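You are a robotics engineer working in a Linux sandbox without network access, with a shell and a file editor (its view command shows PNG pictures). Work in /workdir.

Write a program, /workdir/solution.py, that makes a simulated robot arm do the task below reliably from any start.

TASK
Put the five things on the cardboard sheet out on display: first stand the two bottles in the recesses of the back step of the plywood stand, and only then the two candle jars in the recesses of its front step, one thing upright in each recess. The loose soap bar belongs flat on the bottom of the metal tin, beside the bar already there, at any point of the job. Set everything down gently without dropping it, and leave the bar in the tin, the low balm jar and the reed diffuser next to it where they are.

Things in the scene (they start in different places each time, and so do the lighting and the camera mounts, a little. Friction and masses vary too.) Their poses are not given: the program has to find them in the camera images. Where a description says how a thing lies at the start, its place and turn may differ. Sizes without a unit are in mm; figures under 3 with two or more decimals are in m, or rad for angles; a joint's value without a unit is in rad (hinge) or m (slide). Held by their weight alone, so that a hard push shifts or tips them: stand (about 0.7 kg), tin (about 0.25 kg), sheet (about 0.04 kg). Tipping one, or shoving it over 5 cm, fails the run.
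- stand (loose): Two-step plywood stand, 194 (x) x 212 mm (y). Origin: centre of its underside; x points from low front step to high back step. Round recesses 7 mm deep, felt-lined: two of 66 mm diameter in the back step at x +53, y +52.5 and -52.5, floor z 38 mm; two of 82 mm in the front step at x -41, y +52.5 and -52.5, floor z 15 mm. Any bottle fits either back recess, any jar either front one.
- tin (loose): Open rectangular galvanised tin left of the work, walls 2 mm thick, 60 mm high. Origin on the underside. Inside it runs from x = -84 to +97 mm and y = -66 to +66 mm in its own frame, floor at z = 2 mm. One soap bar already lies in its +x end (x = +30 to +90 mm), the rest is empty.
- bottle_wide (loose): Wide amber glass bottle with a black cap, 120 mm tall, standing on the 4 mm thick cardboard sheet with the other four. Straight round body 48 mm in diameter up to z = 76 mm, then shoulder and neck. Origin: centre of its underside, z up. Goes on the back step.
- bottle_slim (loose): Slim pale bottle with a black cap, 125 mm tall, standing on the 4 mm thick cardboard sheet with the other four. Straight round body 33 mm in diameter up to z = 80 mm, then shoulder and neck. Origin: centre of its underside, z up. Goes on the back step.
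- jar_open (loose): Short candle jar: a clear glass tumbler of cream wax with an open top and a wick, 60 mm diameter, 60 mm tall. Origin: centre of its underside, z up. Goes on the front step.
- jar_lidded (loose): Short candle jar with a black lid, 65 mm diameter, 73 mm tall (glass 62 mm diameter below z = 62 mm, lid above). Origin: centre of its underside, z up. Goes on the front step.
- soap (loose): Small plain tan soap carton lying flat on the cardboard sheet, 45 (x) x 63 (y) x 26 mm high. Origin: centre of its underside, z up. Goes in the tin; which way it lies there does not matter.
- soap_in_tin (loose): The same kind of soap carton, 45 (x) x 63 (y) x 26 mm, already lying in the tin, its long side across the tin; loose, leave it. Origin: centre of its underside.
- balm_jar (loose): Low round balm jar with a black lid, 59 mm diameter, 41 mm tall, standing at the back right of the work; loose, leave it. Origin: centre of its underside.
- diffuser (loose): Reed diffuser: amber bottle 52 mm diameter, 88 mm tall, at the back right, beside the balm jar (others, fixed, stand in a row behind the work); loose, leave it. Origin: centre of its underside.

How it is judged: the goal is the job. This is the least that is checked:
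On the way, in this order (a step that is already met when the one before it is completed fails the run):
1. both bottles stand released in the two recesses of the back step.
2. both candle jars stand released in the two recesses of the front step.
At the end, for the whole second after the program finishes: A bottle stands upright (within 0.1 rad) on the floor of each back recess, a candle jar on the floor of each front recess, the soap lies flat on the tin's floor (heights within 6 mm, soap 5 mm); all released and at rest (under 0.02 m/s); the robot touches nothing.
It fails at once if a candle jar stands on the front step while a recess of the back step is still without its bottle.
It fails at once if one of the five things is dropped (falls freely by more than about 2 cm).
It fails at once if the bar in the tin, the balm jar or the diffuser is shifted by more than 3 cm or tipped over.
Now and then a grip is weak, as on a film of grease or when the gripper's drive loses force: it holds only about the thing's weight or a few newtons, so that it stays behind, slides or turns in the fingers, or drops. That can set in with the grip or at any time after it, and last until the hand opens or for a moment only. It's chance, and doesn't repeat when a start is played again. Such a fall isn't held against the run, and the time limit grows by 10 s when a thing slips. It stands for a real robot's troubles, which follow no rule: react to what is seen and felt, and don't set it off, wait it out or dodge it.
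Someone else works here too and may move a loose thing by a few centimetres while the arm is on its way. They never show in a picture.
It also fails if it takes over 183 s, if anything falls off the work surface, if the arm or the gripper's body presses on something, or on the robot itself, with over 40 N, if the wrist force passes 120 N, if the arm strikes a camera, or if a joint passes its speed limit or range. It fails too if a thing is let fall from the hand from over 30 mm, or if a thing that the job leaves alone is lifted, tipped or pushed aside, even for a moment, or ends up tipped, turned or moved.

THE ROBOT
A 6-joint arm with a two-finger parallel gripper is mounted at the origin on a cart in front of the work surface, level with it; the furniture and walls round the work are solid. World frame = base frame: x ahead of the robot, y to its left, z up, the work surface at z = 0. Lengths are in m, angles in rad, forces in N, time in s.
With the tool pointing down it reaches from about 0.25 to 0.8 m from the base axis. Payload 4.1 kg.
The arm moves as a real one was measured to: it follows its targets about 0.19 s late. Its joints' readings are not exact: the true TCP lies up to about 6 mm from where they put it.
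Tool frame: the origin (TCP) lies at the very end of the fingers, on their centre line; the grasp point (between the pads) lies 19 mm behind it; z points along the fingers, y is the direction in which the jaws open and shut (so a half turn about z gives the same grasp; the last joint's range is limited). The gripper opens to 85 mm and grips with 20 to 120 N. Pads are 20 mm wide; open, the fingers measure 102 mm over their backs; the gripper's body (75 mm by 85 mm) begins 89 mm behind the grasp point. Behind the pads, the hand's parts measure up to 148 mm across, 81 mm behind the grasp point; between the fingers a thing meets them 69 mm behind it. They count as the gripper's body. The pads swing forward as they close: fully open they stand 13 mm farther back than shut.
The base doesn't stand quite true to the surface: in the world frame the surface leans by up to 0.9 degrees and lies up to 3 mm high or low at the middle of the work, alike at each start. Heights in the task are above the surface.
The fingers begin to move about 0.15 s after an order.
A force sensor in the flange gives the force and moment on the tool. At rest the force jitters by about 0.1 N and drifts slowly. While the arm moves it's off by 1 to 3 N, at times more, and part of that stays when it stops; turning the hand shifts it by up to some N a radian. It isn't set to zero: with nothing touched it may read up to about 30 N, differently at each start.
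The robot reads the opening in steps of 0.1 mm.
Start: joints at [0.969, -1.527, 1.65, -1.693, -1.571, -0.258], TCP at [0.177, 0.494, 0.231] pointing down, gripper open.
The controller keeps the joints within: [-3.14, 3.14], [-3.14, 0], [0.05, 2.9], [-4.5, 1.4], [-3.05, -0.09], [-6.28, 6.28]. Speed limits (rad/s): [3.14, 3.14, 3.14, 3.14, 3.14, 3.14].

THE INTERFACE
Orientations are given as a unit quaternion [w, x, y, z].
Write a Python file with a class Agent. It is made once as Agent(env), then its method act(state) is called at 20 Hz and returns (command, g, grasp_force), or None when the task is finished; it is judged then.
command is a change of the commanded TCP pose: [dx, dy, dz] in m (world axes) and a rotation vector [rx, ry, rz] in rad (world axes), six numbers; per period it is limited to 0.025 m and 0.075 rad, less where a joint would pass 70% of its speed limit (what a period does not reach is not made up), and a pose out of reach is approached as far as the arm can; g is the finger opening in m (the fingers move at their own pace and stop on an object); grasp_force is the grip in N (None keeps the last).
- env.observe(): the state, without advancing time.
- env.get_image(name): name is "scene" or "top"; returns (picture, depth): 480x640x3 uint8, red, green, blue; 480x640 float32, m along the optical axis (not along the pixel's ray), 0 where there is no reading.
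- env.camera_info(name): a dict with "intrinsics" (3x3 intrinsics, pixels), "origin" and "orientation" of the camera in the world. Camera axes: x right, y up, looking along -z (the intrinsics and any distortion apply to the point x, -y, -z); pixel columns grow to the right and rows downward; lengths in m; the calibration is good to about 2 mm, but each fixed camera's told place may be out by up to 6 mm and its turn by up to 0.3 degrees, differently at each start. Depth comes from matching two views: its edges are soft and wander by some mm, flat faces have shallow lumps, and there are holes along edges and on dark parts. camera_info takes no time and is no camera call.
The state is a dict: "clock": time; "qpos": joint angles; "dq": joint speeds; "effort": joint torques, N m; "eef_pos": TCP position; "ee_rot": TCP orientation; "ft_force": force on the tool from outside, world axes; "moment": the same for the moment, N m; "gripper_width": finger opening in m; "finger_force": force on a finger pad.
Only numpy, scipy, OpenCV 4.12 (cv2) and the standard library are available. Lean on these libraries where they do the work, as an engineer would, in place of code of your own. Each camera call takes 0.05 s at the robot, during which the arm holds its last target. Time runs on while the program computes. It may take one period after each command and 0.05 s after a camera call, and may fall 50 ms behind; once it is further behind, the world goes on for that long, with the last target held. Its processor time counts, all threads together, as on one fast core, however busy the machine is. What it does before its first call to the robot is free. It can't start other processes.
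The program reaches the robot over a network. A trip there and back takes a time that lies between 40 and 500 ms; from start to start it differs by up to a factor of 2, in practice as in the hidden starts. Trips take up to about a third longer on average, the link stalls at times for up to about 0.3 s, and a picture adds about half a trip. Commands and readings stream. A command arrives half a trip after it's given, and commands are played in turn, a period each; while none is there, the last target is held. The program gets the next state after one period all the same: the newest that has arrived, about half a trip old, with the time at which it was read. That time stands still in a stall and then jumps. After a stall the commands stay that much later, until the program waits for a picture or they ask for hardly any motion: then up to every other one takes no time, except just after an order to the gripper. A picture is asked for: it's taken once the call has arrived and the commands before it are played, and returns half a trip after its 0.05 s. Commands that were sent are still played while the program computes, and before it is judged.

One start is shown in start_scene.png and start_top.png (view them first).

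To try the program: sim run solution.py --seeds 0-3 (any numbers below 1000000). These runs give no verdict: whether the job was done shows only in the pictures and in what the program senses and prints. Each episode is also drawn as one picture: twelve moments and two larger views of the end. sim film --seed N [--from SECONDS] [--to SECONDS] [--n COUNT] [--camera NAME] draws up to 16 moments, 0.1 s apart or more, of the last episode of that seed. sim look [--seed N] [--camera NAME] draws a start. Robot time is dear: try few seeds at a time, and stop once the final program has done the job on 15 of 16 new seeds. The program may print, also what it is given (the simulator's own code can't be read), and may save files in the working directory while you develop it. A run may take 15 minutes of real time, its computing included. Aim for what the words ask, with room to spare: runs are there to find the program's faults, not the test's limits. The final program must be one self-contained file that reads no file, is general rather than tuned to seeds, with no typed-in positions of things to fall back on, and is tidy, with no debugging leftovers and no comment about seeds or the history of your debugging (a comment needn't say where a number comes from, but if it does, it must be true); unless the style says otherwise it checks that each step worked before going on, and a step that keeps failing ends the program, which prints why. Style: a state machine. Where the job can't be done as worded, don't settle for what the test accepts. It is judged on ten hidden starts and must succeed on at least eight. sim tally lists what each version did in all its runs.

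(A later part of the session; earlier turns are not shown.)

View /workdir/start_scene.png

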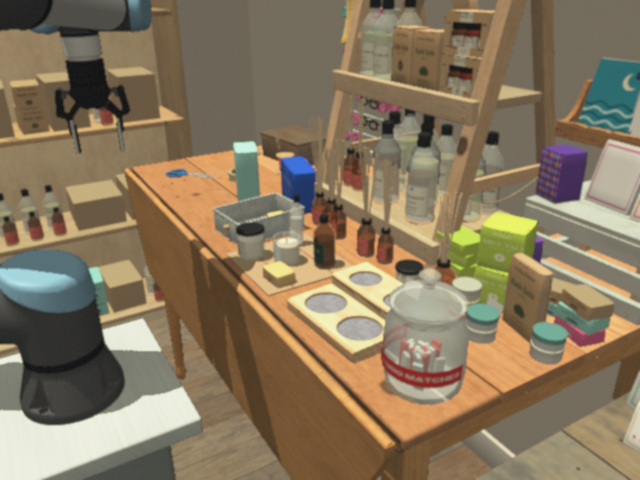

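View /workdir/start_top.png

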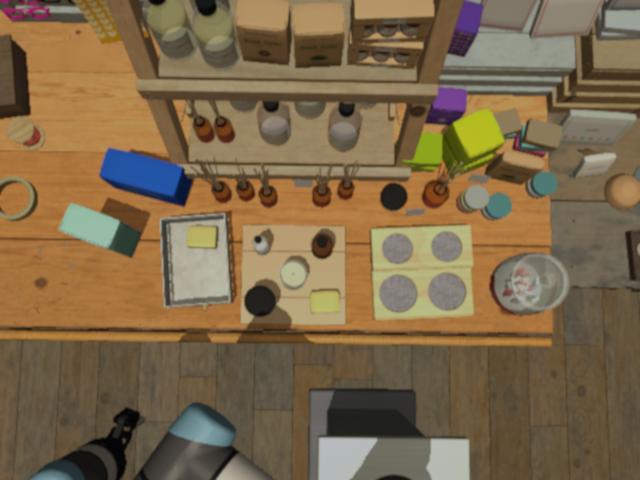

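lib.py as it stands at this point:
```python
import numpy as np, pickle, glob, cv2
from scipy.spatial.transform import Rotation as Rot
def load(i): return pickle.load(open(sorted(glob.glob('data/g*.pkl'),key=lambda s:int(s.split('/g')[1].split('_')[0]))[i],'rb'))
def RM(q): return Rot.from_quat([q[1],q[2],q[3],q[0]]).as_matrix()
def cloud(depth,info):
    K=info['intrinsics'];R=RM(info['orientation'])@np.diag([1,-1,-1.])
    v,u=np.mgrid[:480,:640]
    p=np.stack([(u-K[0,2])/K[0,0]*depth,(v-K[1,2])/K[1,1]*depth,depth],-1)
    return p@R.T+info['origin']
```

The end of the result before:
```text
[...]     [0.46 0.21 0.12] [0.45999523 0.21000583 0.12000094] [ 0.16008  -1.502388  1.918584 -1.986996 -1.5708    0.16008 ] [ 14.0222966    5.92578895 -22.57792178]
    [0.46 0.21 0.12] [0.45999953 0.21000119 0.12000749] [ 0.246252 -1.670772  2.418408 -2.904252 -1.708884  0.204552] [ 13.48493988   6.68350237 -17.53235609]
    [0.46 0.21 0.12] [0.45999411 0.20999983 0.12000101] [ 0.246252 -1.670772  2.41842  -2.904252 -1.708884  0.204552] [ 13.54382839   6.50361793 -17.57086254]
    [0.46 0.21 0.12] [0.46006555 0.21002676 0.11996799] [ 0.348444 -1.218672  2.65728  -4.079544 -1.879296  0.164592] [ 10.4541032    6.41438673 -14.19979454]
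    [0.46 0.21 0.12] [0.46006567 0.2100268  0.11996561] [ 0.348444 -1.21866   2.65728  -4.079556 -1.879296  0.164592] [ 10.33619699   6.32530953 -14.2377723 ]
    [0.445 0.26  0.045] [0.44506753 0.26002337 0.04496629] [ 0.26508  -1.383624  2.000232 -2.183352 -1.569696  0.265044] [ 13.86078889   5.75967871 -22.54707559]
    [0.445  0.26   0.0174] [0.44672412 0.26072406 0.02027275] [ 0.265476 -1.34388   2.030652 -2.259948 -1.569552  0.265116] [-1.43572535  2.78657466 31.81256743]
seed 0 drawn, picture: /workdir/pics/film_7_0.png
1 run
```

```bash
cd /workdir; cat > v4.py <<'E'
from lib import *
np.set_printoptions(precision=4,suppress=True,linewidth=200)
log,shots=pickle.load(open('data/exp1.pkl','rb'))
def proj(p,info):
    K=info['intrinsics'];R=RM(info['orientation'])@np.diag([1,-1,-1.]);c=(p-info['origin'])@R
    return (K@c)[:2]/c[2]
rows=[]
for s in shots[1:7]:
    r=[]
    for c in('top','scene'):
        im,dp=s[c];u,v=proj(s['st']['eef_pos'],s[c+'_info'])
        P=cloud(dp,s[c+'_info'])
        z=cv2.applyColorMap((np.clip((P[...,2]+0.01)/0.4,0,1)*255).astype(np.uint8),cv2.COLORMAP_TURBO); z[dp==0]=0
        for a in (im[...,::-1],z):
            u0=int(u)-55;v0=int(v)-(20 if c=='top' else 70)
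            a=cv2.resize(a[v0:v0+80,u0:u0+110],None,fx=4,fy=4,interpolation=cv2.INTER_NEAREST)
            cv2.circle(a,(int((u-u0+.5)*4),int((v-v0+.5)*4)),3,(0,0,255),-1)
            r.append(a)
    rows.append(np.hstack(r))
cv2.imwrite('a.png',np.vstack(rows))
cv2.imwrite('b.png',np.vstack([np.hstack([s['top'][0][...,::-1] for s in shots[i:i+3]]) for i in (0,3)]))
for st,p,g in log[:50]+log[-65:]: print(round(st['clock'],3),p,st['eef_pos'],st['ft_force'],st['moment'],st['gripper_width'],st['finger_force'])
pg=None
for i,(st,p,g) in enumerate(log):
    if g!=pg and i>0:
        print([(round(l[0]['clock'],2),round(l[0]['gripper_width'],4),round(l[0]['finger_force'],1)) for l in log[i:i+25]])
    pg=g
E
python3 v4.py
```

View /workdir/a.png

View /workdir/b.png

View /workdir/pics/film_7_0.png

```text
0.0 [0.1773 0.4937 0.2311] [0.177  0.4943 0.2312] [  7.0238  13.5885 -22.7664] [ 0.3379 -0.4177 -0.1437] 0.085386 0.0
0.0 [0.1782 0.4922 0.2311] [0.177  0.4943 0.2312] [  7.0238  13.5885 -22.7664] [ 0.3379 -0.4177 -0.1437] 0.085386 0.0
0.017 [0.1796 0.4897 0.2309] [0.177  0.4943 0.2312] [  7.2076  13.6654 -22.7382] [ 0.3387 -0.4207 -0.1296] 0.085386 0.0
0.083 [0.1816 0.4863 0.2308] [0.177  0.4943 0.2312] [  6.8128  13.221  -22.612 ] [ 0.3341 -0.4288 -0.1359] 0.085386 0.0
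0.133 [0.1841 0.4821 0.2306] [0.177  0.4943 0.2312] [  6.7573  13.3601 -22.5373] [ 0.3163 -0.4184 -0.1355] 0.085386 0.0
0.175 [0.187  0.4771 0.2304] [0.177  0.4942 0.2312] [  6.9805  13.9593 -22.5938] [ 0.3411 -0.4267 -0.1354] 0.085386 0.0
0.217 [0.1904 0.4713 0.2301] [0.1771 0.494  0.2311] [  6.6351  14.0766 -22.8113] [ 0.3552 -0.4012 -0.1428] 0.085386 0.0
0.267 [0.1941 0.4649 0.2298] [0.1774 0.4935 0.2311] [  6.82    13.624  -22.9947] [ 0.3815 -0.4067 -0.132 ] 0.08504400000000001 0.0
0.325 [0.1982 0.4579 0.2295] [0.1783 0.492  0.231 ] [  6.635   14.2481 -22.3642] [ 0.3736 -0.3867 -0.1464] 0.08504400000000001 0.0
0.383 [0.2027 0.4504 0.2292] [0.1797 0.4896 0.2309] [  6.1256  14.3847 -22.1965] [ 0.4167 -0.3863 -0.141 ] 0.08504400000000001 0.0
0.417 [0.2074 0.4423 0.2288] [0.1808 0.4878 0.2308] [  5.9691  14.2477 -22.8941] [ 0.3919 -0.3752 -0.1532] 0.08504400000000001 0.0
0.483 [0.2123 0.4338 0.2284] [0.1833 0.4834 0.2307] [  7.4422  13.8964 -22.9154] [ 0.3837 -0.3963 -0.1447] 0.08504400000000001 0.0
0.533 [0.2175 0.425  0.228 ] [0.1857 0.4795 0.2305] [  6.9107  15.0972 -24.0053] [ 0.4065 -0.3945 -0.1629] 0.08504400000000001 0.0
0.575 [0.2229 0.4158 0.2276] [0.188  0.4757 0.2303] [  6.4222  15.247  -24.0158] [ 0.3751 -0.3775 -0.1393] 0.08504400000000001 0.0
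0.617 [0.2284 0.4064 0.2271] [0.1906 0.4713 0.2301] [  6.8744  14.4354 -23.0473] [ 0.361  -0.3961 -0.139 ] 0.08504400000000001 0.0
0.658 [0.2341 0.3967 0.2267] [0.1935 0.4664 0.2299] [  7.2131  14.5229 -22.6545] [ 0.3706 -0.3913 -0.1384] 0.08504400000000001 0.0
0.717 [0.2398 0.387  0.2263] [0.198  0.4588 0.2296] [  7.2684  13.3547 -22.8794] [ 0.3604 -0.4089 -0.1313] 0.08504400000000001 0.0
0.783 [0.2456 0.3771 0.2258] [0.2038 0.4491 0.2292] [  7.1493  13.9652 -22.5023] [ 0.3396 -0.4033 -0.1552] 0.08504400000000001 0.0
0.833 [0.2514 0.3672 0.2254] [0.2085 0.4412 0.2289] [  7.4699  12.8135 -22.3673] [ 0.3123 -0.4219 -0.1235] 0.08504400000000001 0.0
0.875 [0.2572 0.3573 0.2249] [0.2126 0.4343 0.2286] [  9.0034  13.3199 -23.4123] [ 0.3119 -0.4221 -0.1427] 0.08504400000000001 0.0
0.917 [0.2629 0.3475 0.2245] [0.2168 0.4272 0.2283] [  9.2674  12.716  -24.0897] [ 0.2774 -0.4439 -0.1427] 0.08504400000000001 0.0
0.975 [0.2685 0.3379 0.224 ] [0.223  0.4167 0.2278] [  8.6372  12.4542 -23.3182] [ 0.2684 -0.4573 -0.1506] 0.08504400000000001 0.0
1.008 [0.2741 0.3284 0.2236] [0.2267 0.4106 0.2275] [ 10.9204  13.1743 -23.38  ] [ 0.2431 -0.4386 -0.1516] 0.08504400000000001 0.0
1.083 [0.2794 0.3193 0.2232] [0.235  0.3964 0.2269] [ 10.4871  13.4824 -22.3172] [ 0.2234 -0.4627 -0.1421] 0.08504400000000001 0.0
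1.117 [0.2846 0.3104 0.2228] [0.2388 0.39   0.2266] [ 10.0418  12.967  -22.7722] [ 0.2083 -0.4425 -0.1432] 0.08504400000000001 0.0
1.158 [0.2896 0.3019 0.2224] [0.2435 0.382  0.2262] [ 11.6522  11.8709 -22.873 ] [ 0.1901 -0.4659 -0.1248] 0.08504400000000001 0.0
1.225 [0.2943 0.2939 0.222 ] [0.2512 0.369  0.2256] [ 12.0961  11.3859 -22.6899] [ 0.1745 -0.48   -0.1304] 0.08504400000000001 0.0
1.283 [0.2987 0.2863 0.2217] [0.2578 0.3576 0.2251] [ 10.913   11.0195 -22.4826] [ 0.1632 -0.4708 -0.1315] 0.08504400000000001 0.0
1.342 [0.3028 0.2793 0.2213] [0.2644 0.3464 0.2246] [ 11.9742  10.9105 -24.548 ] [ 0.093  -0.4678 -0.1297] 0.08504400000000001 0.0
1.358 [0.3066 0.2729 0.221 ] [0.2662 0.3433 0.2244] [ 12.5022  12.1535 -23.983 ] [ 0.1003 -0.4947 -0.1382] 0.08504400000000001 0.0
1.408 [0.3099 0.2672 0.2208] [0.2715 0.3342 0.224 ] [ 12.7073  11.1861 -23.4271] [ 0.1151 -0.4694 -0.1331] 0.08504400000000001 0.0
1.483 [0.3129 0.2622 0.2206] [0.2792 0.321  0.2234] [ 13.2776   9.9066 -22.142 ] [ 0.0934 -0.4534 -0.1267] 0.08504400000000001 0.0
1.525 [0.3153 0.2579 0.2204] [0.2833 0.3139 0.223 ] [ 12.3713   9.8326 -22.3805] [ 0.0783 -0.4758 -0.1228] 0.08504400000000001 0.0
1.583 [0.3173 0.2546 0.2202] [0.2889 0.3042 0.2226] [ 13.5418   9.7182 -22.322 ] [ 0.0675 -0.4753 -0.1219] 0.08504400000000001 0.0
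1.625 [0.3188 0.2521 0.2201] [0.2928 0.2976 0.2223] [ 13.688    9.3359 -21.5046] [ 0.0424 -0.4613 -0.1269] 0.08504400000000001 0.0
1.658 [0.3197 0.2505 0.22  ] [0.2957 0.2926 0.222 ] [ 14.1291   8.2028 -22.056 ] [ 0.0555 -0.4525 -0.1143] 0.08504400000000001 0.0
1.733 [0.32 0.25 0.22] [0.3018 0.282  0.2215] [ 14.6283   8.4217 -22.9613] [ 0.0272 -0.4705 -0.1191] 0.08504400000000001 0.0
1.767 [0.32 0.25 0.22] [0.3043 0.2777 0.2213] [ 13.6813   8.7491 -23.5799] [-0.0018 -0.474  -0.1173] 0.08504400000000001 0.0
1.825 [0.32 0.25 0.22] [0.3083 0.2708 0.221 ] [ 14.1425   7.3237 -22.4269] [-0.0038 -0.4742 -0.1316] 0.08504400000000001 0.0
1.875 [0.32 0.25 0.22] [0.3112 0.2657 0.2208] [ 14.204    6.8457 -22.764 ] [ 0.0057 -0.4498 -0.1107] 0.08504400000000001 0.0
1.925 [0.32 0.25 0.22] [0.3137 0.2613 0.2205] [ 15.3951   7.0543 -22.9829] [-0.03   -0.4611 -0.1062] 0.08504400000000001 0.0
1.95 [0.32 0.25 0.22] [0.3147 0.2594 0.2204] [ 15.3617   6.7748 -23.1225] [-0.0291 -0.4566 -0.1064] 0.08504400000000001 0.0
2.033 [0.32 0.25 0.22] [0.3174 0.2547 0.2202] [ 14.9408   6.81   -22.7039] [-0.0208 -0.4413 -0.1129] 0.08504400000000001 0.0
2.058 [0.32 0.25 0.22] [0.3179 0.2537 0.2202] [ 14.3368   6.4908 -22.7822] [-0.0368 -0.4459 -0.1104] 0.08504400000000001 0.0
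2.125 [0.32 0.25 0.22] [0.3189 0.252  0.2201] [ 13.5912   6.4808 -23.0878] [-0.0134 -0.4489 -0.1052] 0.08504400000000001 0.0
2.15 [0.32 0.25 0.22] [0.3192 0.2515 0.2201] [ 13.902    6.9067 -23.457 ] [-0.012  -0.4415 -0.121 ] 0.08504400000000001 0.0
2.2 [0.32 0.25 0.22] [0.3195 0.2509 0.22  ] [ 13.5994   6.5433 -22.9163] [ 0.0264 -0.4335 -0.1247] 0.08504400000000001 0.0
2.283 [0.32 0.25 0.22] [0.3198 0.2504 0.22  ] [ 13.7399   6.5453 -22.7802] [-0.0007 -0.4272 -0.1027] 0.08504400000000001 0.0
2.308 [0.32 0.25 0.22] [0.3198 0.2503 0.22  ] [ 13.789    6.9047 -22.8039] [ 0.0184 -0.4224 -0.1119] 0.08504400000000001 0.0
2.383 [0.3212 0.2496 0.2191] [0.3199 0.2501 0.22  ] [ 13.8703   6.567  -23.1854] [ 0.0089 -0.4115 -0.1193] 0.08504400000000001 0.0
17.25 [0.445  0.26   0.0322] [0.4451 0.26   0.0357] [ 13.5849   6.3389 -22.3579] [ 0.0087 -0.4376 -0.1114] 0.0 0.0
17.283 [0.445  0.26   0.0318] [0.4451 0.26   0.0354] [ 14.3113   6.4477 -22.3783] [-0.0062 -0.4455 -0.119 ] 0.0 0.0
17.342 [0.445  0.26   0.0314] [0.4451 0.26   0.035 ] [ 14.3835   6.0648 -22.5551] [ 0.0073 -0.4403 -0.1067] 0.0 0.0
17.392 [0.445 0.26  0.031] [0.4451 0.26   0.0346] [ 14.6286   5.711  -22.3103] [ 0.0101 -0.4577 -0.1139] 0.0 0.0
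17.442 [0.445  0.26   0.0306] [0.4451 0.26   0.0342] [ 14.1111   5.7705 -22.7579] [-0.0189 -0.4434 -0.1144] 0.0 0.0
17.492 [0.445  0.26   0.0302] [0.4451 0.26   0.0338] [ 14.1972   5.7923 -22.6916] [-0.0241 -0.4399 -0.0987] 0.0 0.0
17.542 [0.445  0.26   0.0298] [0.4451 0.26   0.0334] [ 14.2722   6.0275 -22.3697] [-0.0108 -0.4192 -0.1035] 0.0 0.0
17.592 [0.445  0.26   0.0294] [0.4451 0.26   0.033 ] [ 14.1781   6.4568 -22.8621] [ 0.0058 -0.4199 -0.0961] 0.0 0.0
17.642 [0.445 0.26  0.029] [0.4451 0.26   0.0326] [ 14.3779   6.144  -22.8184] [-0.0063 -0.4309 -0.127 ] 0.0 0.0
17.692 [0.445  0.26   0.0286] [0.4451 0.26   0.0322] [ 13.946    6.2757 -22.8553] [ 0.0173 -0.4305 -0.0961] 0.0 0.0
17.725 [0.445  0.26   0.0282] [0.4451 0.26   0.0319] [ 13.5696   6.4912 -22.8507] [ 0.0112 -0.4371 -0.1141] 0.0 0.0
17.792 [0.445  0.26   0.0278] [0.4451 0.26   0.0314] [ 13.9493   6.2636 -22.5287] [ 0.0145 -0.4366 -0.1135] 0.0 0.0
17.842 [0.445  0.26   0.0274] [0.4451 0.26   0.031 ] [ 14.1315   6.7154 -22.4037] [ 0.0117 -0.4222 -0.1195] 0.0 0.0
17.892 [0.445 0.26  0.027] [0.4451 0.26   0.0306] [ 14.1837   6.9145 -22.4652] [ 0.0235 -0.4533 -0.1044] 0.0 0.0
17.942 [0.445  0.26   0.0266] [0.4451 0.26   0.0302] [ 14.2199   6.3227 -22.298 ] [-0.0002 -0.4447 -0.1264] 0.0 0.0
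17.992 [0.445  0.26   0.0262] [0.4451 0.26   0.0298] [ 14.2672   6.5391 -22.1914] [ 0.0164 -0.4477 -0.1007] 0.0 0.0
18.042 [0.445  0.26   0.0258] [0.4451 0.26   0.0294] [ 14.4274   6.3124 -22.2058] [ 0.0152 -0.4643 -0.1108] 0.0 0.0
18.092 [0.445  0.26   0.0254] [0.4451 0.26   0.029 ] [ 13.933    6.1248 -21.9863] [-0.0005 -0.4484 -0.0965] 0.0 0.0
18.142 [0.445 0.26  0.025] [0.4451 0.26   0.0286] [ 14.1309   6.0663 -21.9387] [ 0.0071 -0.4443 -0.1082] 0.0 0.0
18.2 [0.445  0.26   0.0246] [0.4451 0.26   0.0281] [ 14.1138   6.0949 -22.7847] [ 0.001  -0.4277 -0.1358] 0.0 0.0
18.242 [0.445  0.26   0.0242] [0.4451 0.26   0.0278] [ 13.9514   5.8224 -22.8877] [ 0.0075 -0.4354 -0.109 ] 0.0 0.0
18.283 [0.445  0.26   0.0238] [0.4451 0.26   0.0274] [ 14.7005   6.1918 -22.7307] [ 0.0004 -0.444  -0.1283] 0.0 0.0
18.317 [0.445  0.26   0.0234] [0.4451 0.26   0.0272] [ 14.3851   5.7956 -22.3766] [-0.0009 -0.4357 -0.1149] 0.0 0.0
18.375 [0.445 0.26  0.023] [0.4451 0.26   0.0267] [ 14.1515   6.3703 -22.0559] [-0.0075 -0.4393 -0.117 ] 0.0 0.0
18.375 [0.445  0.26   0.0226] [0.4451 0.26   0.0267] [ 14.1515   6.3703 -22.0559] [-0.0075 -0.4393 -0.117 ] 0.0 0.0
18.475 [0.445  0.26   0.0222] [0.4451 0.26   0.0259] [ 14.4812   6.0581 -22.2998] [ 0.0075 -0.454  -0.1035] 0.0 0.0
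18.533 [0.445  0.26   0.0218] [0.4451 0.26   0.0254] [ 14.3094   6.1399 -21.9366] [ 0.025  -0.4507 -0.1208] 0.0 0.0
18.583 [0.445  0.26   0.0214] [0.4451 0.26   0.025 ] [ 14.2621   6.113  -22.0642] [ 0.0085 -0.4488 -0.1252] 0.0 0.0
18.642 [0.445 0.26  0.021] [0.4451 0.26   0.0246] [ 13.7293   6.2438 -22.1284] [ 0.0081 -0.4302 -0.0977] 0.0 0.0
18.692 [0.445  0.26   0.0206] [0.4451 0.26   0.0242] [ 13.9674   6.271  -22.514 ] [ 0.0166 -0.4283 -0.1123] 0.0 0.0
18.742 [0.445  0.26   0.0202] [0.4451 0.26   0.0238] [ 13.9994   6.0749 -22.1906] [-0.0013 -0.4413 -0.1253] 0.0 0.0
18.792 [0.445  0.26   0.0198] [0.4451 0.26   0.0234] [ 14.3886   6.162  -22.3446] [ 0.0084 -0.438  -0.1245] 0.0 0.0
18.833 [0.445  0.26   0.0194] [0.4451 0.26   0.023 ] [ 13.9791   6.7552 -22.2872] [ 0.0089 -0.4447 -0.1245] 0.0 0.0
18.883 [0.445 0.26  0.019] [0.4451 0.26   0.0226] [ 14.6474   6.2417 -22.1929] [-0.0018 -0.4553 -0.1253] 0.0 0.0
18.933 [0.445  0.26   0.0186] [0.4451 0.26   0.0222] [ 14.5252   6.1815 -22.7888] [ 0.0166 -0.4574 -0.1163] 0.0 0.0
18.992 [0.445  0.26   0.0182] [0.4451 0.26   0.0218] [ 14.2463   5.7396 -22.5963] [ 0.0075 -0.4411 -0.1044] 0.0 0.0
19.042 [0.445  0.26   0.0178] [0.4451 0.26   0.0214] [ 14.1582   5.908  -22.5713] [ 0.0174 -0.4498 -0.1098] 0.0 0.0
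19.092 [0.445  0.26   0.0174] [0.4451 0.26   0.021 ] [ 14.2421   5.7448 -22.718 ] [ 0.0129 -0.4583 -0.1219] 0.0 0.0
19.133 [0.445  0.26   0.0174] [0.4451 0.2601 0.0208] [  9.4628   4.9622 -10.0395] [-0.3702  1.1924 -0.1199] 0.0 6.174668535240926
19.175 [0.445  0.26   0.0174] [0.4452 0.2601 0.0207] [ 8.0316  5.1114 -5.7654] [-0.4428  1.5048 -0.1237] 0.0 8.279677245591301
19.225 [0.445  0.26   0.0174] [0.4454 0.2602 0.0206] [6.6957 4.4793 0.4842] [-0.5491  1.9727 -0.1469] 0.0 11.212511800113134
19.292 [0.445  0.26   0.0174] [0.4457 0.2603 0.0205] [4.202  3.7069 7.5604] [-0.7093  2.6274 -0.1521] 0.0 15.119822533961269
19.333 [0.445  0.26   0.0174] [0.4458 0.2604 0.0205] [ 2.7247  3.6584 12.043 ] [-0.8031  3.0133 -0.1632] 0.0 17.565508844854776
19.367 [0.445  0.26   0.0174] [0.446  0.2604 0.0204] [ 1.7613  3.2348 16.2695] [-0.8887  3.3353 -0.1637] 0.0 19.517673393711448
19.417 [0.445  0.26   0.0174] [0.4462 0.2605 0.0204] [ 0.6671  2.9319 22.4253] [-0.9802  3.8152 -0.197 ] 0.0 22.344905705249403
19.475 [0.445  0.26   0.0174] [0.4464 0.2606 0.0203] [-0.5026  2.7973 26.0257] [-1.0477  4.12   -0.206 ] 0.0 24.463778831704985
19.525 [0.445  0.26   0.0174] [0.4465 0.2606 0.0203] [-0.5676  2.3963 28.5323] [-1.0785  4.2984 -0.2281] 0.0 25.498542326968163
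19.592 [0.445  0.26   0.0174] [0.4466 0.2607 0.0203] [-1.2344  2.8526 29.984 ] [-1.1294  4.4091 -0.2164] 0.0 26.249569279316347
19.633 [0.445  0.26   0.0174] [0.4467 0.2607 0.0203] [-1.0405  3.081  30.7092] [-1.116   4.4549 -0.2291] 0.0 26.509449876321014
19.683 [0.445  0.26   0.0174] [0.4467 0.2607 0.0203] [-1.4741  2.8427 31.0724] [-1.1216  4.4883 -0.2156] 0.0 26.70506682508858
19.742 [0.445  0.26   0.0193] [0.4467 0.2607 0.0203] [-1.7381  2.5209 31.448 ] [-1.1444  4.52   -0.2395] 0.0 26.83521628350718
20.367 [0.445  0.26   0.0247] [0.4467 0.2607 0.0203] [-1.7309  2.5407 32.1427] [-1.156   4.5521 -0.2248] 0.0 27.03585279872641
20.408 [0.445  0.26   0.0331] [0.4467 0.2607 0.0203] [-1.9299  3.0945 31.9438] [-1.1666  4.5596 -0.2149] 0.0 27.035301938303746
20.475 [0.445  0.26   0.0437] [0.4467 0.2607 0.0203] [-1.4574  2.6715 31.9064] [-1.1631  4.5626 -0.212 ] 0.0 27.036938081437256
20.508 [0.445  0.26   0.0561] [0.4467 0.2607 0.0203] [-1.4316  2.8154 31.6382] [-1.1508  4.5457 -0.227 ] 0.0 27.012357342755422
20.575 [0.445  0.26   0.0696] [0.4466 0.2607 0.0204] [ 5.7192  4.5296 15.0647] [-0.5199  2.3599 -0.2163] 0.0 18.754309921787353
20.625 [0.445  0.26   0.0837] [0.4464 0.2605 0.0209] [ 16.7678   6.797  -21.6072] [ 0.1444 -1.0222 -0.1314] 0.0 0.7961230911223538
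20.675 [0.445  0.26   0.0978] [0.4452 0.2601 0.0224] [ 14.4372   6.2183 -24.7231] [-0.0038 -0.4095 -0.1087] 0.0 0.0
20.7 [0.445  0.26   0.1113] [0.445  0.26   0.0241] [ 14.6482   6.3179 -24.9825] [ 0.0062 -0.4256 -0.1041] 0.0 0.0
20.742 [0.445  0.26   0.1237] [0.4449 0.26   0.0283] [ 13.056    5.9473 -25.5156] [-0.0038 -0.4346 -0.1206] 0.0 0.0
20.8 [0.445  0.26   0.1343] [0.445  0.26   0.0369] [ 13.826    5.4757 -24.1047] [ 0.     -0.441  -0.1119] 0.0 0.0
20.85 [0.445  0.26   0.1427] [0.4452 0.26   0.0464] [ 14.3404   5.7501 -22.9876] [ 0.0097 -0.4365 -0.1127] 0.0 0.0
20.925 [0.445  0.26   0.1481] [0.4455 0.2601 0.0634] [ 13.258    5.4728 -24.8171] [-0.0025 -0.4581 -0.1183] 0.0 0.0
20.958 [0.445 0.26  0.15 ] [0.4457 0.2602 0.0717] [ 14.7012   5.5717 -23.2759] [ 0.0136 -0.4449 -0.1189] 0.0 0.0
21.008 [0.445 0.26  0.15 ] [0.4459 0.2603 0.0845] [ 13.2031   6.6396 -23.6263] [ 0.0218 -0.4418 -0.1196] 0.0 0.0
[(6.54, 0.085, 0.0), (7.15, 0.085, 0.0), (7.19, 0.085, 0.0), (7.23, 0.085, 0.0), (7.3, 0.085, 0.0), (7.35, 0.085, 0.0), (7.4, 0.0845, 0.0), (7.43, 0.0803, 0.0), (7.5, 0.0703, 0.0), (7.54, 0.0641, 0.0), (7.6, 0.0554, 0.0), (7.64, 0.0491, 0.0), (7.7, 0.0404, 0.0), (7.74, 0.0341, 0.0), (7.8, 0.0253, 0.0), (7.85, 0.0178, 0.0), (7.89, 0.0116, 0.0), (7.93, 0.0054, 0.0), (7.98, 0.0002, 0.0), (8.05, 0.0, 0.0), (8.09, 0.0, 0.0), (8.14, 0.0, 0.0), (8.2, 0.0, 0.0), (8.24, 0.0, 0.0), (8.27, 0.0, 0.0)]
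[(10.41, 0.0, 0.0), (10.98, 0.0, 0.0), (11.05, 0.0, 0.0), (11.1, 0.0, 0.0), (11.14, 0.0, 0.0), (11.2, 0.0, 0.0), (11.25, 0.0006, 0.0), (11.3, 0.0072, 0.0), (11.34, 0.0135, 0.0), (11.38, 0.0196, 0.0), (11.43, 0.0271, 0.0), (11.49, 0.0359, 0.0), (11.55, 0.0447, 0.0), (11.59, 0.051, 0.0), (11.65, 0.0596, 0.0), (11.7, 0.0671, 0.0), (11.74, 0.0734, 0.0), (11.8, 0.0822, 0.0), (11.85, 0.0849, 0.0), (11.89, 0.085, 0.0), (11.93, 0.085, 0.0), (11.98, 0.085, 0.0), (12.03, 0.085, 0.0), (12.07, 0.085, 0.0), (12.15, 0.085, 0.0)]
[(12.29, 0.085, 0.0), (12.91, 0.085, 0.0), (12.93, 0.085, 0.0), (12.97, 0.085, 0.0), (13.03, 0.085, 0.0), (13.1, 0.085, 0.0), (13.14, 0.0845, 0.0), (13.19, 0.0779, 0.0), (13.23, 0.0716, 0.0), (13.28, 0.0641, 0.0), (13.34, 0.0554, 0.0), (13.39, 0.0479, 0.0), (13.45, 0.0391, 0.0), (13.49, 0.0328, 0.0), (13.54, 0.0253, 0.0), (13.57, 0.0203, 0.0), (13.66, 0.0079, 0.0), (13.71, 0.0009, 0.0), (13.75, 0.0, 0.0), (13.8, 0.0, 0.0), (13.83, 0.0, 0.0), (13.87, 0.0, 0.0), (13.92, 0.0, 0.0), (14.0, 0.0, 0.0), (14.05, 0.0, 0.0)]
```

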